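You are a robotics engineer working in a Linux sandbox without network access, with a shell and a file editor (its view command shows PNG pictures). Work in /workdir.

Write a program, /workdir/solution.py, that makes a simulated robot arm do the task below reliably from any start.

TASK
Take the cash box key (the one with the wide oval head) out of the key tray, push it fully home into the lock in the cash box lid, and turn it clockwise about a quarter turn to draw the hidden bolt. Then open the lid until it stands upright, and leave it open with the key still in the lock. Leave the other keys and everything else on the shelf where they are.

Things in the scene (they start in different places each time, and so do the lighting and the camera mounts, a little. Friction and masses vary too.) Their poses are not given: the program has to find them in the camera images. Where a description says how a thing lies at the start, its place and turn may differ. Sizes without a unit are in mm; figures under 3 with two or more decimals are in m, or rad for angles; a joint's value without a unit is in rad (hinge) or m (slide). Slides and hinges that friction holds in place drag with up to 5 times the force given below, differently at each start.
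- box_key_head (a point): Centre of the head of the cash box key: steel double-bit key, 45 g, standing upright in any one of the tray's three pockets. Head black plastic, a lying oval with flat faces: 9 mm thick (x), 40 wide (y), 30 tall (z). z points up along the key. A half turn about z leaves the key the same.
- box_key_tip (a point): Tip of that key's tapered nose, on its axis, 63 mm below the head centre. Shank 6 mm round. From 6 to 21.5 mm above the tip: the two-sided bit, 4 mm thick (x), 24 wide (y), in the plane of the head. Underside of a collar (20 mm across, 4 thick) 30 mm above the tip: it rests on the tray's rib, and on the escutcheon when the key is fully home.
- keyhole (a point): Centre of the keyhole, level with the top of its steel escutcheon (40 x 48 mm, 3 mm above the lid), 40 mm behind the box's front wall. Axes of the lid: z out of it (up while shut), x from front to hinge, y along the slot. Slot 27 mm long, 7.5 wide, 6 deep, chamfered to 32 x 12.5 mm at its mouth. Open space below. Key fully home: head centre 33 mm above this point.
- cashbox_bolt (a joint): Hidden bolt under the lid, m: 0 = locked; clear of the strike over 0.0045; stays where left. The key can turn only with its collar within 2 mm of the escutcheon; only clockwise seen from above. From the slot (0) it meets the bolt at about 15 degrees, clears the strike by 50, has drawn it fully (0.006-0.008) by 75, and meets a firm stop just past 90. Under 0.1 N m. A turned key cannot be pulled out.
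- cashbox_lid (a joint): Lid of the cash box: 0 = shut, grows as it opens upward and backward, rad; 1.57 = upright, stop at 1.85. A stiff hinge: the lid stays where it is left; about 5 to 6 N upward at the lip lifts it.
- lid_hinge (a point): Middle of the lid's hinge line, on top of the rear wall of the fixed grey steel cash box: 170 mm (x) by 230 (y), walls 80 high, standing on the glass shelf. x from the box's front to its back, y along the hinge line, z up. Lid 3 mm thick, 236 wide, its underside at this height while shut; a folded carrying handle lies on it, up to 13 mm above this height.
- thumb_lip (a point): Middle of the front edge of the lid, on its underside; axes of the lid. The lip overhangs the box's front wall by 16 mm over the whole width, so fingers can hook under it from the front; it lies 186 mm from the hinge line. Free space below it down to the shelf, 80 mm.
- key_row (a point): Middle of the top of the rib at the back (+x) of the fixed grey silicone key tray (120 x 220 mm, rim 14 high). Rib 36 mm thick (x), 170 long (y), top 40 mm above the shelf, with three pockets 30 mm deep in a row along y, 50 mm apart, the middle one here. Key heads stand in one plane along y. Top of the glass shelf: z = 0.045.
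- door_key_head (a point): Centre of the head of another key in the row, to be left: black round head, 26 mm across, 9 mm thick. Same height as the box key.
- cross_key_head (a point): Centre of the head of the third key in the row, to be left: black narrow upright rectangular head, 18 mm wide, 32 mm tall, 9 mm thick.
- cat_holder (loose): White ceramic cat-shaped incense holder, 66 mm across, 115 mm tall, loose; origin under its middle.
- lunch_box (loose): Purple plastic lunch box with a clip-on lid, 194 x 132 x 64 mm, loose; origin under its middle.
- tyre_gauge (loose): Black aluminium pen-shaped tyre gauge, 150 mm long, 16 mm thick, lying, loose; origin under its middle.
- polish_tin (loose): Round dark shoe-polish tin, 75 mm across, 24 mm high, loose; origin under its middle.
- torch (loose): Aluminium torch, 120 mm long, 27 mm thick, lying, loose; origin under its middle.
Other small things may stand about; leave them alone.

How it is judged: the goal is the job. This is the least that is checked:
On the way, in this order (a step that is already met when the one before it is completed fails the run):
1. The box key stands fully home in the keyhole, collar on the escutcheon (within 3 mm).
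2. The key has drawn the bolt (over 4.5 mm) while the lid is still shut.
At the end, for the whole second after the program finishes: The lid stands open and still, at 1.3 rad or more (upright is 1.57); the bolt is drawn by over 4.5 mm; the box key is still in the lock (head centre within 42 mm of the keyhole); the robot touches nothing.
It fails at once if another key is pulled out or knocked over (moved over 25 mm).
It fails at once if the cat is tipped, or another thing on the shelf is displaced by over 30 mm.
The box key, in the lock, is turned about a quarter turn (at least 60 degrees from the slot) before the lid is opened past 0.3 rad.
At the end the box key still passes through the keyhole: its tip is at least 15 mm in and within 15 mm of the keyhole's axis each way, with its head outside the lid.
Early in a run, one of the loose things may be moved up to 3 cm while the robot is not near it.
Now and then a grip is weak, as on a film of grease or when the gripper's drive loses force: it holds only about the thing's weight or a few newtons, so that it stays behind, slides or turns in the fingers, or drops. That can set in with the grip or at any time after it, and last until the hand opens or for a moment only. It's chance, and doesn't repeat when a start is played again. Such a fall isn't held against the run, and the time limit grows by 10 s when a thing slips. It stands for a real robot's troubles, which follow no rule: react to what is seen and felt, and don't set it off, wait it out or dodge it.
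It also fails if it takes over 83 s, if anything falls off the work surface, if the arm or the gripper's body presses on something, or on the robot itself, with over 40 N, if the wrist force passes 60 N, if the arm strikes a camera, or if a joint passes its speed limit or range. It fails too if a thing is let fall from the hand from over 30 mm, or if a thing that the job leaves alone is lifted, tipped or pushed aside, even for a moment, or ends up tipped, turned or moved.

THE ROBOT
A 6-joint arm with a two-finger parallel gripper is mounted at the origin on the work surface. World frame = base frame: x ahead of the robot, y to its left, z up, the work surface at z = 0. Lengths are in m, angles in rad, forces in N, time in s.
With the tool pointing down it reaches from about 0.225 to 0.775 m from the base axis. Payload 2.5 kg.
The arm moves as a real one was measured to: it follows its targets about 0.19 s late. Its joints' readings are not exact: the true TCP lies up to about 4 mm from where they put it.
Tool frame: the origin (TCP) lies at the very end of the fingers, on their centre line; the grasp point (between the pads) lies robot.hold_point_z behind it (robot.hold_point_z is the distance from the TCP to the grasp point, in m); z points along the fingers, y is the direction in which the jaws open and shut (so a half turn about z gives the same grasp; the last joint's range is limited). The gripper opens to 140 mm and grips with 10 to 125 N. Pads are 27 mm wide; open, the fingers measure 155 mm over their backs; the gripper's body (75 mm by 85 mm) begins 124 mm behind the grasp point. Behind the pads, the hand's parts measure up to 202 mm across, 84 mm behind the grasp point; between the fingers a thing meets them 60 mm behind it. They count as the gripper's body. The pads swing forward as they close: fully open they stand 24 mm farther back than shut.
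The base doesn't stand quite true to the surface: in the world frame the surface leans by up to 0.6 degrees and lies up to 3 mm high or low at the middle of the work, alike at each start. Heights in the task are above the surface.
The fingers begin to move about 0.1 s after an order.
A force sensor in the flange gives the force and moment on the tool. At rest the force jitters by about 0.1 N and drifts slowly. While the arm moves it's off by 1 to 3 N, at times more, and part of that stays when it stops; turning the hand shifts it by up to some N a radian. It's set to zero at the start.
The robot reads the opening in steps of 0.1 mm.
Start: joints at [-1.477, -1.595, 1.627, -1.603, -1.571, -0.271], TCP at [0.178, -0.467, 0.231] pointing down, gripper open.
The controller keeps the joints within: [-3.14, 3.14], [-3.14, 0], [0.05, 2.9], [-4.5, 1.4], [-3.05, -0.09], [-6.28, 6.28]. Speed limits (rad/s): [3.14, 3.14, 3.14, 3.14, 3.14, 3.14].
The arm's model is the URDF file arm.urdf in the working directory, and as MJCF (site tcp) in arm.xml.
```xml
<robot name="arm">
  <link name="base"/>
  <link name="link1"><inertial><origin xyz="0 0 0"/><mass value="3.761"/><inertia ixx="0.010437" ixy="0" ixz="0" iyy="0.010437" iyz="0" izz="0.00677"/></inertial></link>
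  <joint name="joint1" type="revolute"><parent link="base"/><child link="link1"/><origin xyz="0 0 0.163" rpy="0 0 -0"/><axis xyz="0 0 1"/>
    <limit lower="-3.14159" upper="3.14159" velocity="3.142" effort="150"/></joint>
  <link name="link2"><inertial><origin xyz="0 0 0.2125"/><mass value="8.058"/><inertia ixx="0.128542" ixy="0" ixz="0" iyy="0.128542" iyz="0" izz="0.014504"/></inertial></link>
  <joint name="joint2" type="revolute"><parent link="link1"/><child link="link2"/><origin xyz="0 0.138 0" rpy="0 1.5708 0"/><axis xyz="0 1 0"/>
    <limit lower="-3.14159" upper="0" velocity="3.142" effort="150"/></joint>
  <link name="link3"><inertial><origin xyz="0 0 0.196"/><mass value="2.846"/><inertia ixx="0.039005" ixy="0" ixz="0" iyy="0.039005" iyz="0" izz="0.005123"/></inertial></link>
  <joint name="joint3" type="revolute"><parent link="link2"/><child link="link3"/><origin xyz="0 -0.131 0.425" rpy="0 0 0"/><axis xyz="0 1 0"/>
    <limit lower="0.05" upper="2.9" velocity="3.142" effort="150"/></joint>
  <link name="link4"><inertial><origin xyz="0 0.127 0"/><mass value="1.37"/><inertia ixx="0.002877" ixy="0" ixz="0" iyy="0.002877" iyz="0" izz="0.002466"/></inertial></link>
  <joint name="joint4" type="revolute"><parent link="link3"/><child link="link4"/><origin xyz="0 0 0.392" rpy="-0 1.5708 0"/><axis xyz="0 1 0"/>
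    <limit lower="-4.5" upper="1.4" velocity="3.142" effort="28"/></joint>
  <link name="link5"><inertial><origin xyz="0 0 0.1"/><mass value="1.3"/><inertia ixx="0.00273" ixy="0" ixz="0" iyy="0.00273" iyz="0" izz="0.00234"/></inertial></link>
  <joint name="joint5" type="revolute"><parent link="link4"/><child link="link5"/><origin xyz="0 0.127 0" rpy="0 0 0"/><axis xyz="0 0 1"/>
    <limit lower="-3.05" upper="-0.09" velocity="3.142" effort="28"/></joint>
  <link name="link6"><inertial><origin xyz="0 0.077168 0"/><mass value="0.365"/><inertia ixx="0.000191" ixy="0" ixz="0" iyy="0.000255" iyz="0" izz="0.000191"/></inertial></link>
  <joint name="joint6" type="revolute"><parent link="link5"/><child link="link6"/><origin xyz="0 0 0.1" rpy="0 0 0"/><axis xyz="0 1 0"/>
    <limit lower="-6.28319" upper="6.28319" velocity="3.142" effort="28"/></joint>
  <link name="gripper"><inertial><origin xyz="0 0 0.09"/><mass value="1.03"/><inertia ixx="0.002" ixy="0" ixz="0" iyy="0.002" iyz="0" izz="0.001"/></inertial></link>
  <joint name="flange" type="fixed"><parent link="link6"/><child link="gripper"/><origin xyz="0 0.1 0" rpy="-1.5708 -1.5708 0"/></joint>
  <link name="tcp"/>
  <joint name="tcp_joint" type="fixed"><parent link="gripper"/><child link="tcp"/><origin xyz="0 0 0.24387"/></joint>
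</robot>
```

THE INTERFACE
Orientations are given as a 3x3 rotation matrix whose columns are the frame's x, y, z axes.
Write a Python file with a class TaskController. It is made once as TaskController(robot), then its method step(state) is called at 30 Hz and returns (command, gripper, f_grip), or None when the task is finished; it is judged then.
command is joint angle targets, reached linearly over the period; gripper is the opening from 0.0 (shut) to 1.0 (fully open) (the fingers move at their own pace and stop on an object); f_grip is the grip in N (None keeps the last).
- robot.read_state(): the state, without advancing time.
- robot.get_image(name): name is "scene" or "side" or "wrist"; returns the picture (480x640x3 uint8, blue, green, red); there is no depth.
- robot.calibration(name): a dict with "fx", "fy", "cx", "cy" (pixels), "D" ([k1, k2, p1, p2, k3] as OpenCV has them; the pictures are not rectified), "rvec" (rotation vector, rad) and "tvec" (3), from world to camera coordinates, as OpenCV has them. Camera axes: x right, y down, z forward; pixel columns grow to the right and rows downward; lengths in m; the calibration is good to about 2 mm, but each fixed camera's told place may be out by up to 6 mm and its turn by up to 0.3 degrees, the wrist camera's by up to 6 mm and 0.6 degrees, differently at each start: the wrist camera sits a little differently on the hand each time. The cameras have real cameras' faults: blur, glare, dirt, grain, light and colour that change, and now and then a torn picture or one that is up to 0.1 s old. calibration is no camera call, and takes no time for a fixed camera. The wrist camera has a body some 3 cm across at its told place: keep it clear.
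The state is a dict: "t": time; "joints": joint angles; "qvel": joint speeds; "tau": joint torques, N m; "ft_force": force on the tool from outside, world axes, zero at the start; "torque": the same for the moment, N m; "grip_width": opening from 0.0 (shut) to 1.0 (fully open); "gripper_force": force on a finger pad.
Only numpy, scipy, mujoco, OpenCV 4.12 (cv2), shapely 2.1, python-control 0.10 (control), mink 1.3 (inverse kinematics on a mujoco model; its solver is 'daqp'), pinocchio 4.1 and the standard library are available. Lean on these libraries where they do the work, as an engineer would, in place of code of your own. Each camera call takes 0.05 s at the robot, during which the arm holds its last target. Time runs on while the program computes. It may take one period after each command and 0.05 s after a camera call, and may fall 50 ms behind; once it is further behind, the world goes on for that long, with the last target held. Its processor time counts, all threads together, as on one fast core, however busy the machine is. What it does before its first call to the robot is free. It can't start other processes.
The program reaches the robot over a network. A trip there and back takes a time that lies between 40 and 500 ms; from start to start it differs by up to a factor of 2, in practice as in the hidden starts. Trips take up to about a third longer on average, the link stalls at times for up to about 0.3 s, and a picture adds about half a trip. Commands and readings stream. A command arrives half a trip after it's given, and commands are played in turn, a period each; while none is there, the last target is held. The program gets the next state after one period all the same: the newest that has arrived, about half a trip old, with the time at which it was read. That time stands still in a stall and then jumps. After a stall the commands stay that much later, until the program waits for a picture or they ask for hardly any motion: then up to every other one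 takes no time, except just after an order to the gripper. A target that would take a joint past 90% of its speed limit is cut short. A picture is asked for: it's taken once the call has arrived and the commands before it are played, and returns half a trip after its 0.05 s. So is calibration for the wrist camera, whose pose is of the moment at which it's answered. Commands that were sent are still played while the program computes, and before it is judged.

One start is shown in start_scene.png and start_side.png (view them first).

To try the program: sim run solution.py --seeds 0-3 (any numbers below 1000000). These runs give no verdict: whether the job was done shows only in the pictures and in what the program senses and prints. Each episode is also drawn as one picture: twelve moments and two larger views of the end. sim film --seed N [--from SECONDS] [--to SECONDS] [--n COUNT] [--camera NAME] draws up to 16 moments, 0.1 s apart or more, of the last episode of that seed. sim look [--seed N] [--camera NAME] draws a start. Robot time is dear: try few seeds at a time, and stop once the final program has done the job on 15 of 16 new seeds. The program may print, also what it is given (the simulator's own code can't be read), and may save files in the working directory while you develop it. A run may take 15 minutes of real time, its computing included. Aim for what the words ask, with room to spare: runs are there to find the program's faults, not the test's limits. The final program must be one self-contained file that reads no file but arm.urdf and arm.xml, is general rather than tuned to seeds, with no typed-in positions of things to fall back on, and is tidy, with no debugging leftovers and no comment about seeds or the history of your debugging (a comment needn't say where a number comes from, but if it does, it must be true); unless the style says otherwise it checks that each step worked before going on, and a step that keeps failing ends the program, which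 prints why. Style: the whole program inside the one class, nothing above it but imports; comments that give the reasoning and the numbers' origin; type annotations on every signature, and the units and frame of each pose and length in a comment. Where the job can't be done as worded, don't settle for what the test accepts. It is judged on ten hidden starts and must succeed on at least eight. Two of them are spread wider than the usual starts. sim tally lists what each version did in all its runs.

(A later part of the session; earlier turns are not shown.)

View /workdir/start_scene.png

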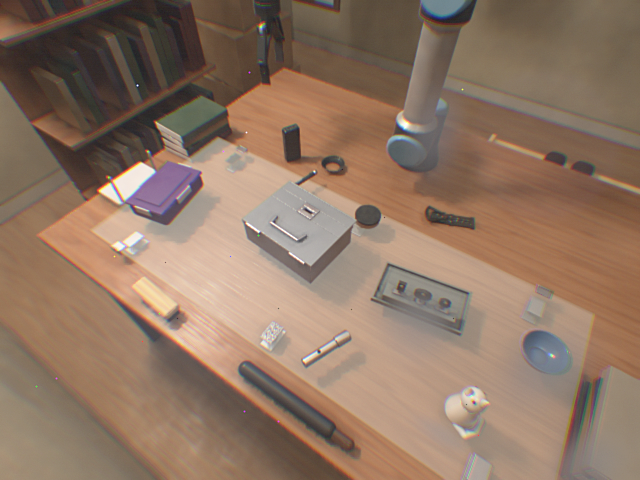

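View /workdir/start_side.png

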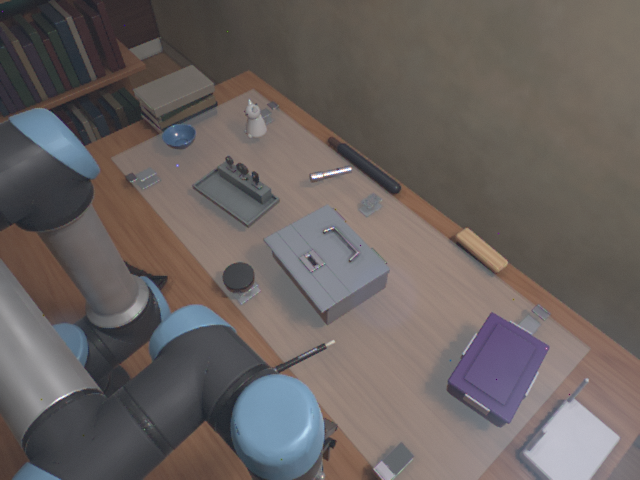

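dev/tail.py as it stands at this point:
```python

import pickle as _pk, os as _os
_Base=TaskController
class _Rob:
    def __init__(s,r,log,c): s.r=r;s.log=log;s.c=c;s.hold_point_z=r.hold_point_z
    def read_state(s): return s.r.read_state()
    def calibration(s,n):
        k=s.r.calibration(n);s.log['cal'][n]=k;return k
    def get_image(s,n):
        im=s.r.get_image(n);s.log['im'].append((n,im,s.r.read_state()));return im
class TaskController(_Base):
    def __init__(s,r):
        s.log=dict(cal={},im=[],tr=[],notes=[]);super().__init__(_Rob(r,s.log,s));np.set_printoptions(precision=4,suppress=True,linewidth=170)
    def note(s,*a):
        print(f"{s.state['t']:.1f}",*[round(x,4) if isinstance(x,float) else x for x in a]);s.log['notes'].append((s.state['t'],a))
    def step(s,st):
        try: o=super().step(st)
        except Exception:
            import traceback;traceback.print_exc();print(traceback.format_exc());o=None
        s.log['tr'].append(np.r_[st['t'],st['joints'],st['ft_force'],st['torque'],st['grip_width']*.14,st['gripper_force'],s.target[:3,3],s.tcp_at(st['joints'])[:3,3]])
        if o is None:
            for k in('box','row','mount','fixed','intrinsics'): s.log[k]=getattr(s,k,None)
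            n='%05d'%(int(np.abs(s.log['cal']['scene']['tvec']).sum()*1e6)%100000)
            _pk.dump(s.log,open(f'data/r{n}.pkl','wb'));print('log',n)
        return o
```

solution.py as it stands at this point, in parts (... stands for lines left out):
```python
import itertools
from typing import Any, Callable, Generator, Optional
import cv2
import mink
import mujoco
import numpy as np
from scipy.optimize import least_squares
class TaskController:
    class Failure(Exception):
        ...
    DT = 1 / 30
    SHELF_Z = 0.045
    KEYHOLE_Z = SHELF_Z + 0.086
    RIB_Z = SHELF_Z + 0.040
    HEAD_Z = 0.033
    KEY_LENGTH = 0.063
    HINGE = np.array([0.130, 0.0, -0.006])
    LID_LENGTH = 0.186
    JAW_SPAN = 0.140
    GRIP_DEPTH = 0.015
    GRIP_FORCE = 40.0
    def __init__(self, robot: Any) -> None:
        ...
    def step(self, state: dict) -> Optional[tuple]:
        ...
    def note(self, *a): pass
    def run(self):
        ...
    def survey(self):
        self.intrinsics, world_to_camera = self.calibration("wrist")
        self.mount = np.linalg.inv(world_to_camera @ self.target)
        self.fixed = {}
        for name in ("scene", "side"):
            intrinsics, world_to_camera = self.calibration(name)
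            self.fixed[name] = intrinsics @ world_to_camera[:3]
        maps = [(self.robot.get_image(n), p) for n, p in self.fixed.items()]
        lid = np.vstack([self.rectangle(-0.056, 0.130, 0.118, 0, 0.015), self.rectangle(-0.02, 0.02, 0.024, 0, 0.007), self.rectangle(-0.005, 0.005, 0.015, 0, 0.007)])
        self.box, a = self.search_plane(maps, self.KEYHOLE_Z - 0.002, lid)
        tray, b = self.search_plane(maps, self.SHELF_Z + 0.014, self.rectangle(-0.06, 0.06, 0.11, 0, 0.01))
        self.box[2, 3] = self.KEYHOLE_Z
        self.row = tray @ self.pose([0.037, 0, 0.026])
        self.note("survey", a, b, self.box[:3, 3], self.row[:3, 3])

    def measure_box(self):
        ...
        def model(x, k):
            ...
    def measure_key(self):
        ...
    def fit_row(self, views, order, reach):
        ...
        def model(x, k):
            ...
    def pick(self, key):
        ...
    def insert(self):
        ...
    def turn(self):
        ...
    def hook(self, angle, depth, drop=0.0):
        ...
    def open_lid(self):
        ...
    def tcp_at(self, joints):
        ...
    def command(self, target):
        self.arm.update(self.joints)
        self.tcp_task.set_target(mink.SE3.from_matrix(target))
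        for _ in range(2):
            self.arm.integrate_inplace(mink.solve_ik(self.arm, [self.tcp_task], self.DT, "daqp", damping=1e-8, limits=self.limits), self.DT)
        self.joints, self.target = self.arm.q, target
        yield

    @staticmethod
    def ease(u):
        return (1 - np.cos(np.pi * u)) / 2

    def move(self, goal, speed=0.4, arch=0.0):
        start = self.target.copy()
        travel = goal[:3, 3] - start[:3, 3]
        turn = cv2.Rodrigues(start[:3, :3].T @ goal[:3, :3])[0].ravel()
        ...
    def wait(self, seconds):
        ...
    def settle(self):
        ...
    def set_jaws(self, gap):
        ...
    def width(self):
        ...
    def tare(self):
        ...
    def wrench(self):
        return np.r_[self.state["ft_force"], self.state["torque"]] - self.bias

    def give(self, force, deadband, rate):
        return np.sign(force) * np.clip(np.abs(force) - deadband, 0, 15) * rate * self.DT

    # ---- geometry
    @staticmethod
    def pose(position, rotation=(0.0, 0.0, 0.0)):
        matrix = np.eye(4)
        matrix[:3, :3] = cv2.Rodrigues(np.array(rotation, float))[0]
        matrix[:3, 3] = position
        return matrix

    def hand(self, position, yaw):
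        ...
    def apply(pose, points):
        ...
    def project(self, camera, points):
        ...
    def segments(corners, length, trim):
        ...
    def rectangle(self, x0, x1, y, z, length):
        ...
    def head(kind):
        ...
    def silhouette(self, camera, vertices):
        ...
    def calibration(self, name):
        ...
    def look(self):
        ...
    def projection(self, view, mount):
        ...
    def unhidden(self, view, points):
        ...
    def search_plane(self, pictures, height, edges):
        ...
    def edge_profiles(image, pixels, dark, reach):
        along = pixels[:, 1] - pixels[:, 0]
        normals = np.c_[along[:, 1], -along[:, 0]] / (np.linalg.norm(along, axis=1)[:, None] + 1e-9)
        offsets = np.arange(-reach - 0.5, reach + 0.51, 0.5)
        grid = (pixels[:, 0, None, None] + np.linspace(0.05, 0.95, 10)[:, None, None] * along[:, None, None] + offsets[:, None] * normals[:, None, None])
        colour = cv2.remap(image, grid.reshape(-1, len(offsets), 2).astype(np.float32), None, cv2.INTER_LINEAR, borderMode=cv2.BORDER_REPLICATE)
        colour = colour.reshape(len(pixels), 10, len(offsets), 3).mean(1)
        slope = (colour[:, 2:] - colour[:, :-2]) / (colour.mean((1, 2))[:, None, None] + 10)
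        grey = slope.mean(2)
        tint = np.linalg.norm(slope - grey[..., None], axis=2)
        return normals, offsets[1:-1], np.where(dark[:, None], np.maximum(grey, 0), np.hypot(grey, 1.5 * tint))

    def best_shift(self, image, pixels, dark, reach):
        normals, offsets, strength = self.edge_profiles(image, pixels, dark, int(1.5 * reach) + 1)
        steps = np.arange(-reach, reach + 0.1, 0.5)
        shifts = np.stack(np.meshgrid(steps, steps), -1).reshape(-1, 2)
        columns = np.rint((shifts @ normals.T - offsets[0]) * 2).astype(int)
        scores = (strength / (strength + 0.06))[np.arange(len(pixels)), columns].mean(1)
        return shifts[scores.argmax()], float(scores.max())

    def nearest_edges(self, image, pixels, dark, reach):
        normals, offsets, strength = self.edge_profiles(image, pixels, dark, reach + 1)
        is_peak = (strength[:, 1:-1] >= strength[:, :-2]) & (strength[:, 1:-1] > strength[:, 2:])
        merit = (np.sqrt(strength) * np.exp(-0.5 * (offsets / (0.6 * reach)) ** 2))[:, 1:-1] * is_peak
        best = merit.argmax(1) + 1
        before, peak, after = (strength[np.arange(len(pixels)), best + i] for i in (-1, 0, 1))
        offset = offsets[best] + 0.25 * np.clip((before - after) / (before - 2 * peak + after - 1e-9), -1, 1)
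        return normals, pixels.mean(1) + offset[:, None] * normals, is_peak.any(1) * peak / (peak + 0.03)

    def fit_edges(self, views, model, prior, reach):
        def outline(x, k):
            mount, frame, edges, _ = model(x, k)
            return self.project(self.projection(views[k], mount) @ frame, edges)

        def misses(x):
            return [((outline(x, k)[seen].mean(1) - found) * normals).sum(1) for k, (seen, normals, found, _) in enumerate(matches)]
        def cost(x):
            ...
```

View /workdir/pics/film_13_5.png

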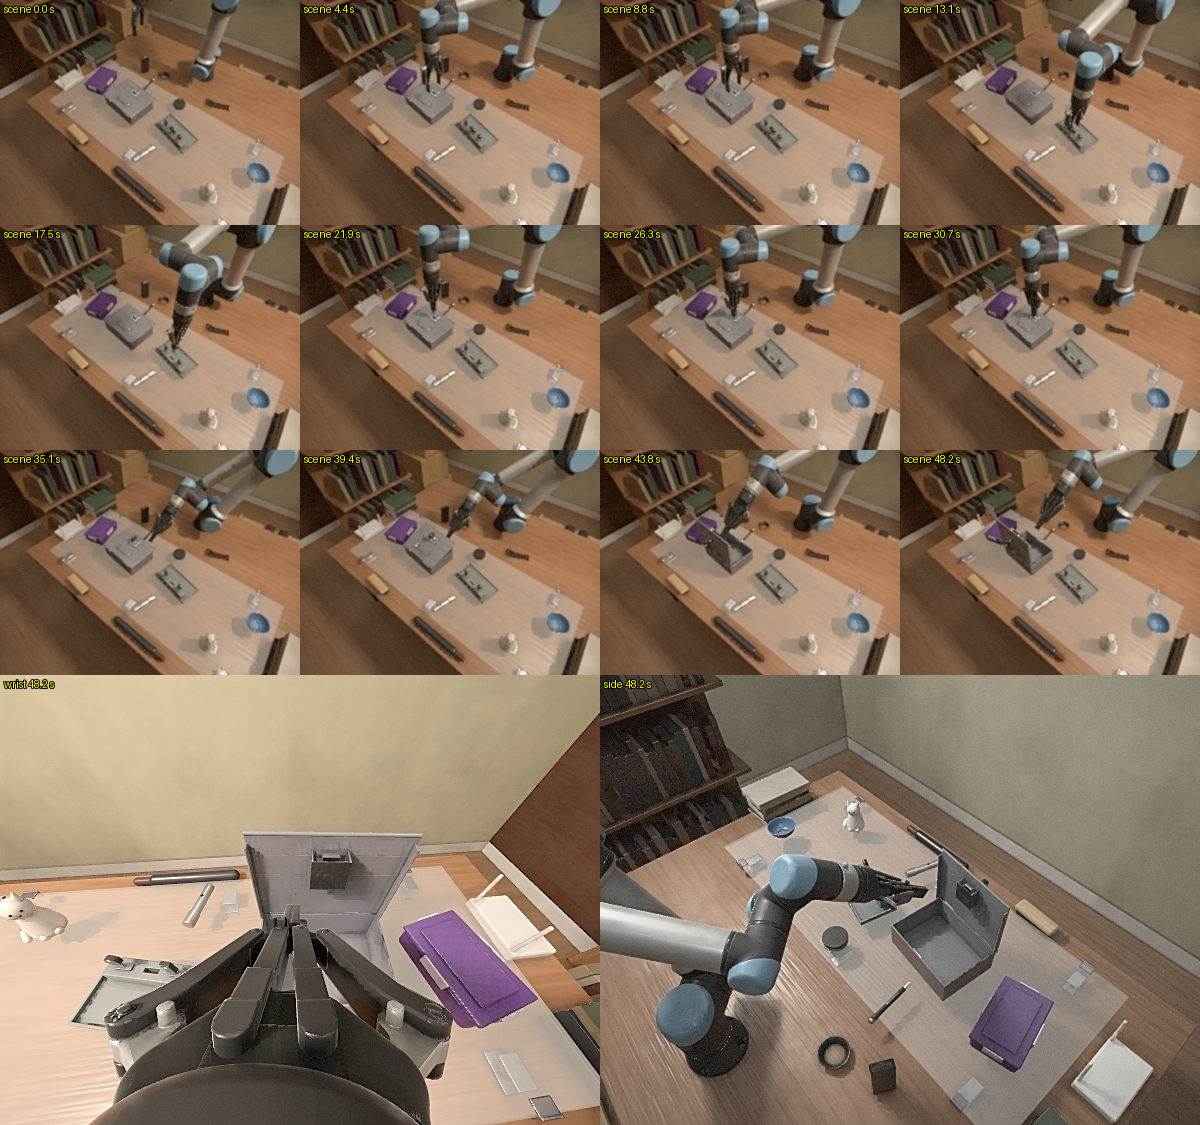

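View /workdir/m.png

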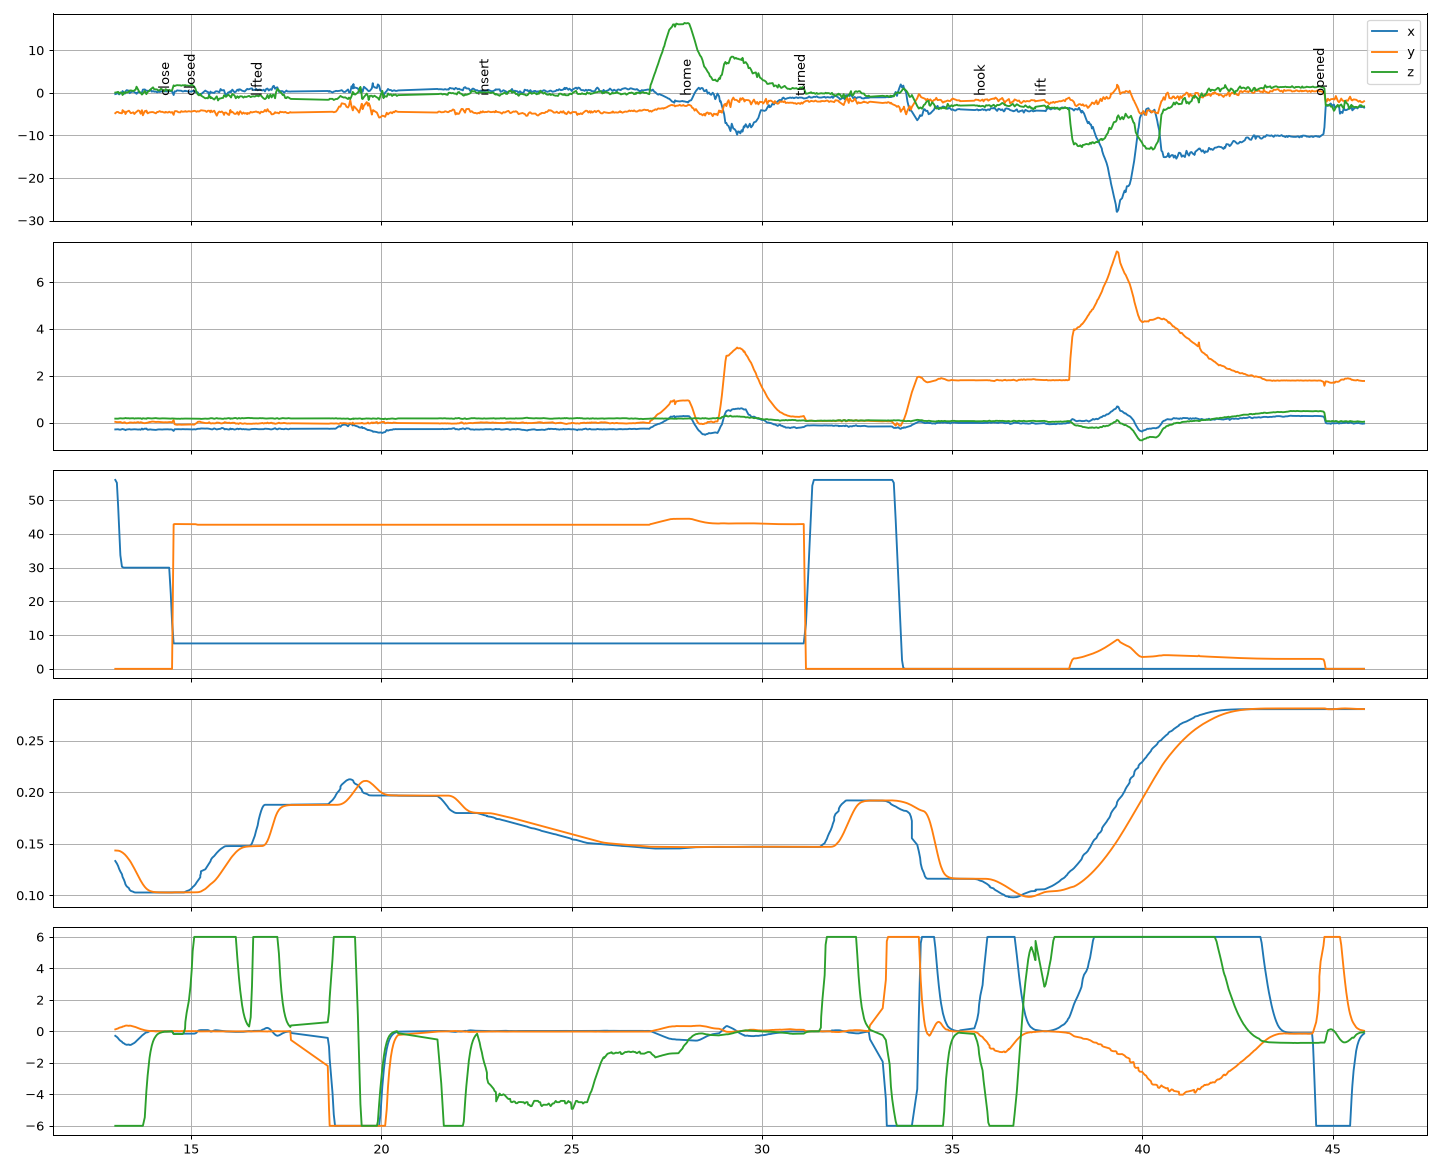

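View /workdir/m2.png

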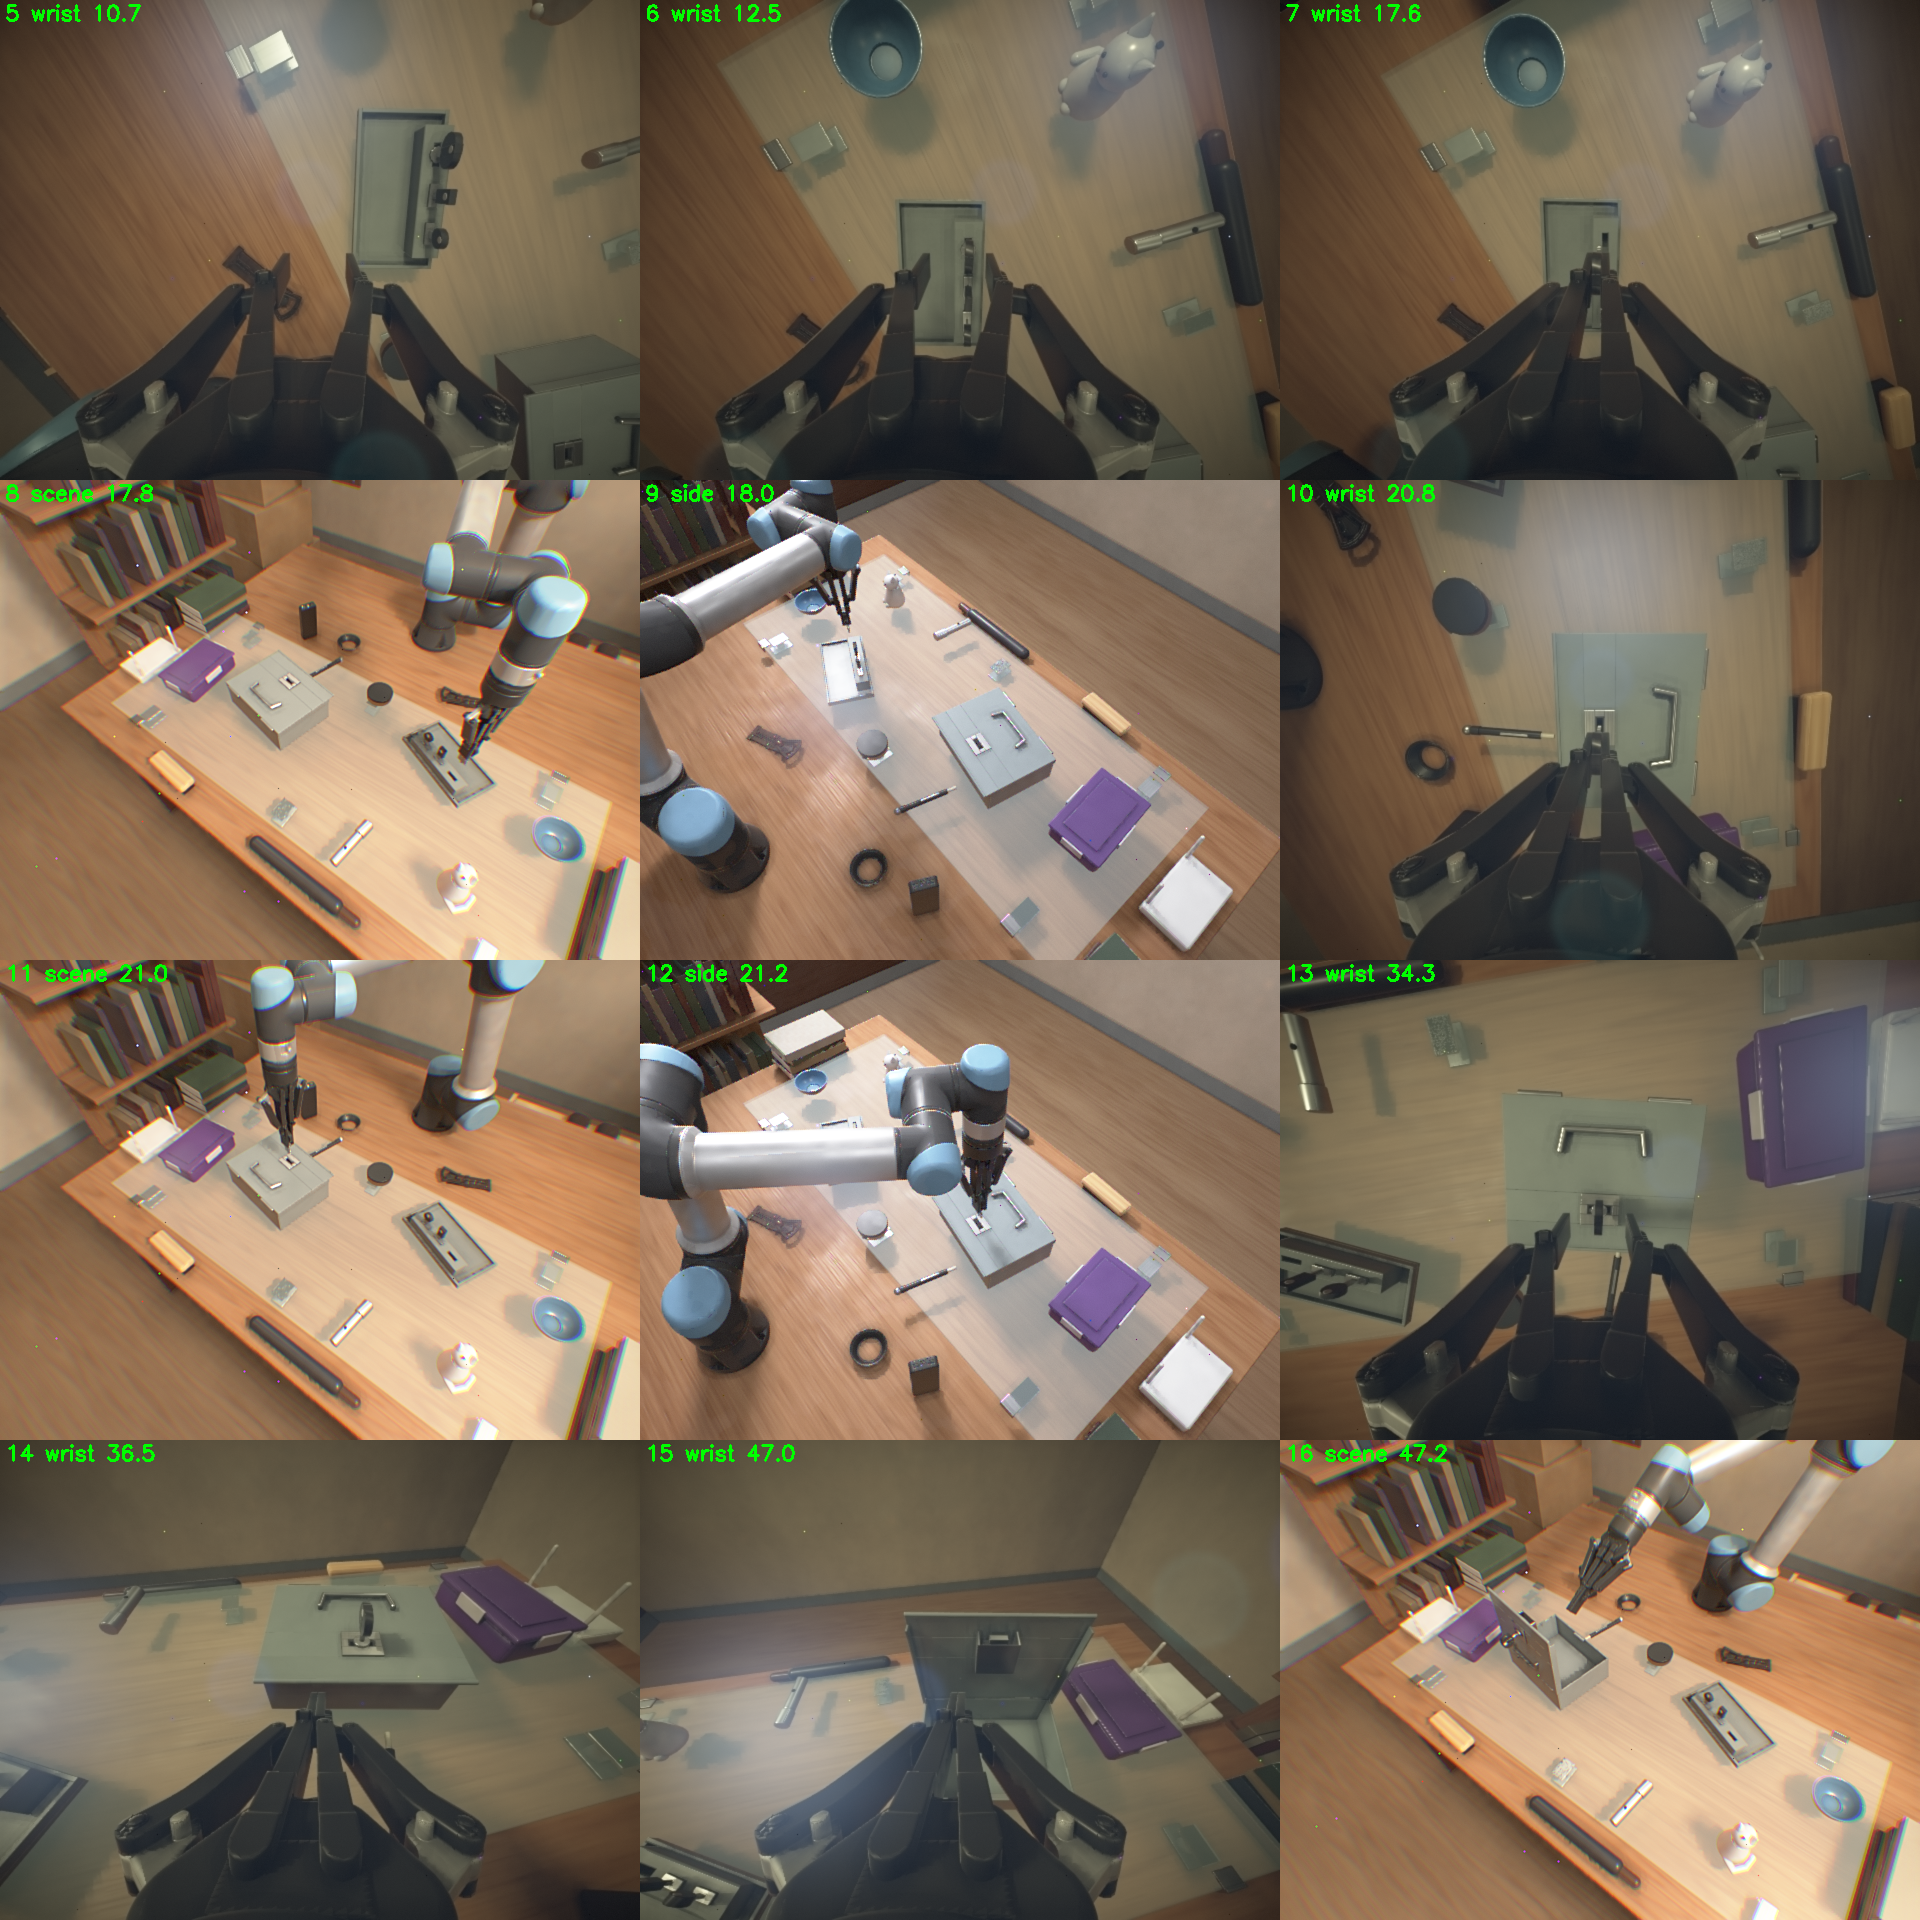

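```bash
cd /workdir; python - <<'E'
s=open('solution.py').read()
a=s.index('    def best_shift');b=s.index('    def nearest_edges')
s=s[:a]+'''    def best_shift(self, image, pixels, dark, reach):
        along = pixels[:, 1] - pixels[:, 0]
        normals = (np.c_[along[:, 1], -along[:, 0]] / (np.linalg.norm(along, axis=1)[:, None] + 1e-9)).astype(np.float32)
        total = np.zeros((2 * reach + 1, 2 * reach + 1), np.float32)
        for centre, (nx, ny), is_dark in zip(pixels.mean(1), normals, dark):
            inner, outer = (cv2.getRectSubPix(image, total.shape, (float(centre[0] + d * nx), float(centre[1] + d * ny))) for d in (-0.8, 0.8))
            slope = (outer - inner) / ((outer + inner).mean(2, keepdims=True) / 2 + 10)
            strength = self.edge_strength(slope, is_dark)
            total += strength / (strength + 0.1)
        _, peak, _, place = cv2.minMaxLoc(total)
        return np.array(place) - reach, peak / len(pixels)

    @staticmethod
    def edge_strength(slope, dark):
        grey = slope.mean(-1)
        tint = np.linalg.norm(slope - grey[..., None], axis=-1)
        return np.where(dark, np.maximum(grey, 0), np.hypot(grey, 1.5 * tint))

'''+s[b:]
s=s.replace('''    @staticmethod
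    def edge_profiles(image,''','''    def edge_profiles(self, image,''').replace('''        grey = slope.mean(2)
        tint = np.linalg.norm(slope - grey[..., None], axis=2)
        return normals, offsets[1:-1], np.where(dark[:, None], np.maximum(grey, 0), np.hypot(grey, 1.5 * tint))''','''        return normals, offsets[1:-1], self.edge_strength(slope, dark[:, None])''')
open('solution.py','w').write(s)
E
cat > dev/o.py <<'E'
import sys,pickle,numpy as np,cv2,time,itertools;sys.path.insert(0,'.')
from solution import TaskController as TC
np.set_printoptions(precision=2,suppress=True,linewidth=160)
def load(n):
    L=pickle.load(open(f'data/r{n}.pkl','rb'));c=TC(None)
    for k in('box','row','mount','fixed','intrinsics'):setattr(c,k,L[k])
    V=[dict(image=im.astype(np.float32),tcp=c.tcp_at(s['joints']),gap=s['grip_width']*.14,cam=nm,t=s['t']) for nm,im,s in L['im']]
    return L,c,V
def draw(v,uv,z=3,m=30):
    o=cv2.resize(cv2.convertScaleAbs(v['image'],alpha=1.5),None,fx=z,fy=z,interpolation=cv2.INTER_CUBIC)
    for s in uv: cv2.circle(o,tuple(np.rint(((s.mean(0)+.5)*z-.5)*16).astype(int)),16,(0,255,0),-1,cv2.LINE_AA,4)
    lo=np.maximum(uv.reshape(-1,2).min(0)-m,0).astype(int)*z;hi=(uv.reshape(-1,2).max(0)+m).astype(int)*z
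    return o[lo[1]:hi[1],lo[0]:hi[0]]
def tile(I,n,f='m.png'):
    h=max(i.shape[0] for i in I);w=max(i.shape[1] for i in I);I=[np.pad(i,((0,h-i.shape[0]),(0,w-i.shape[1]),(0,0))) for i in I]
    while len(I)%n:I.append(I[0]*0)
    cv2.imwrite(f,np.vstack([np.hstack(I[i:i+n]) for i in range(0,len(I),n)]))
E
cat > dev/o1.py <<'E'
from o import *
I=[]
for n in('76406','56870'):
    L,c,V=load(n);v=V[5];cam=c.projection(v,c.mount)@c.row;t=time.time()
    for order in itertools.permutations(("box","door","cross")):
        e=np.vstack([c.silhouette(cam,c.head(k)+[0,y,.033]) for k,y in zip(order,(-.05,0,.05))])
        print(order,c.best_shift(v['image'],c.project(cam,e),np.ones(len(e),bool),18))
    print(time.time()-t)
    e=np.vstack([c.rectangle(-.056,.13,.118,-.003,.01),c.rectangle(-.02,.02,.024,0,.008),c.rectangle(-.04,.13,.115,-.086,.02)])
    I.append(draw(V[14],c.project(c.projection(V[14],c.mount)@c.box,e),4,20))
    e=c.apply(c.pose(c.HINGE,[0,np.pi/2,0]),c.rectangle(-.186,0,.118,0,.01))
    I.append(draw(V[15],c.project(c.projection(V[15],c.mount)@c.box,e),4,20))
    cam=c.projection(V[10],c.mount)@V[10]['tcp']@c.pose([0,0,-.015])@np.linalg.inv(c.hand([0,0,0],np.pi/2))
    I.append(draw(V[10],c.project(cam,c.silhouette(cam,c.head('box'))),8,20))
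tile([I[0],I[3],I[1],I[4],I[2],I[5]],2)
E
python dev/o1.py
```

View /workdir/m.png

```text
('box', 'door', 'cross') (array([ 0, -3]), 0.3881958484649658)
('box', 'cross', 'door') (array([0, 0]), 0.3727930784225464)
('door', 'box', 'cross') (array([0, 0]), 0.3793736457824707)
('door', 'cross', 'box') (array([11,  0]), 0.5531970024108886)
('cross', 'box', 'door') (array([1, 2]), 0.3561486005783081)
('cross', 'door', 'box') (array([13, -1]), 0.40138731002807615)
0.06796574592590332
('box', 'door', 'cross') (array([0, 5]), 0.3878279685974121)
('box', 'cross', 'door') (array([1, 0]), 0.4759322166442871)
('door', 'box', 'cross') (array([1, 0]), 0.543341588973999)
('door', 'cross', 'box') (array([-1,  8]), 0.4024823188781738)
('cross', 'box', 'door') (array([1, 0]), 0.714781379699707)
('cross', 'door', 'box') (array([1, 0]), 0.394759202003479)
0.06372261047363281
```

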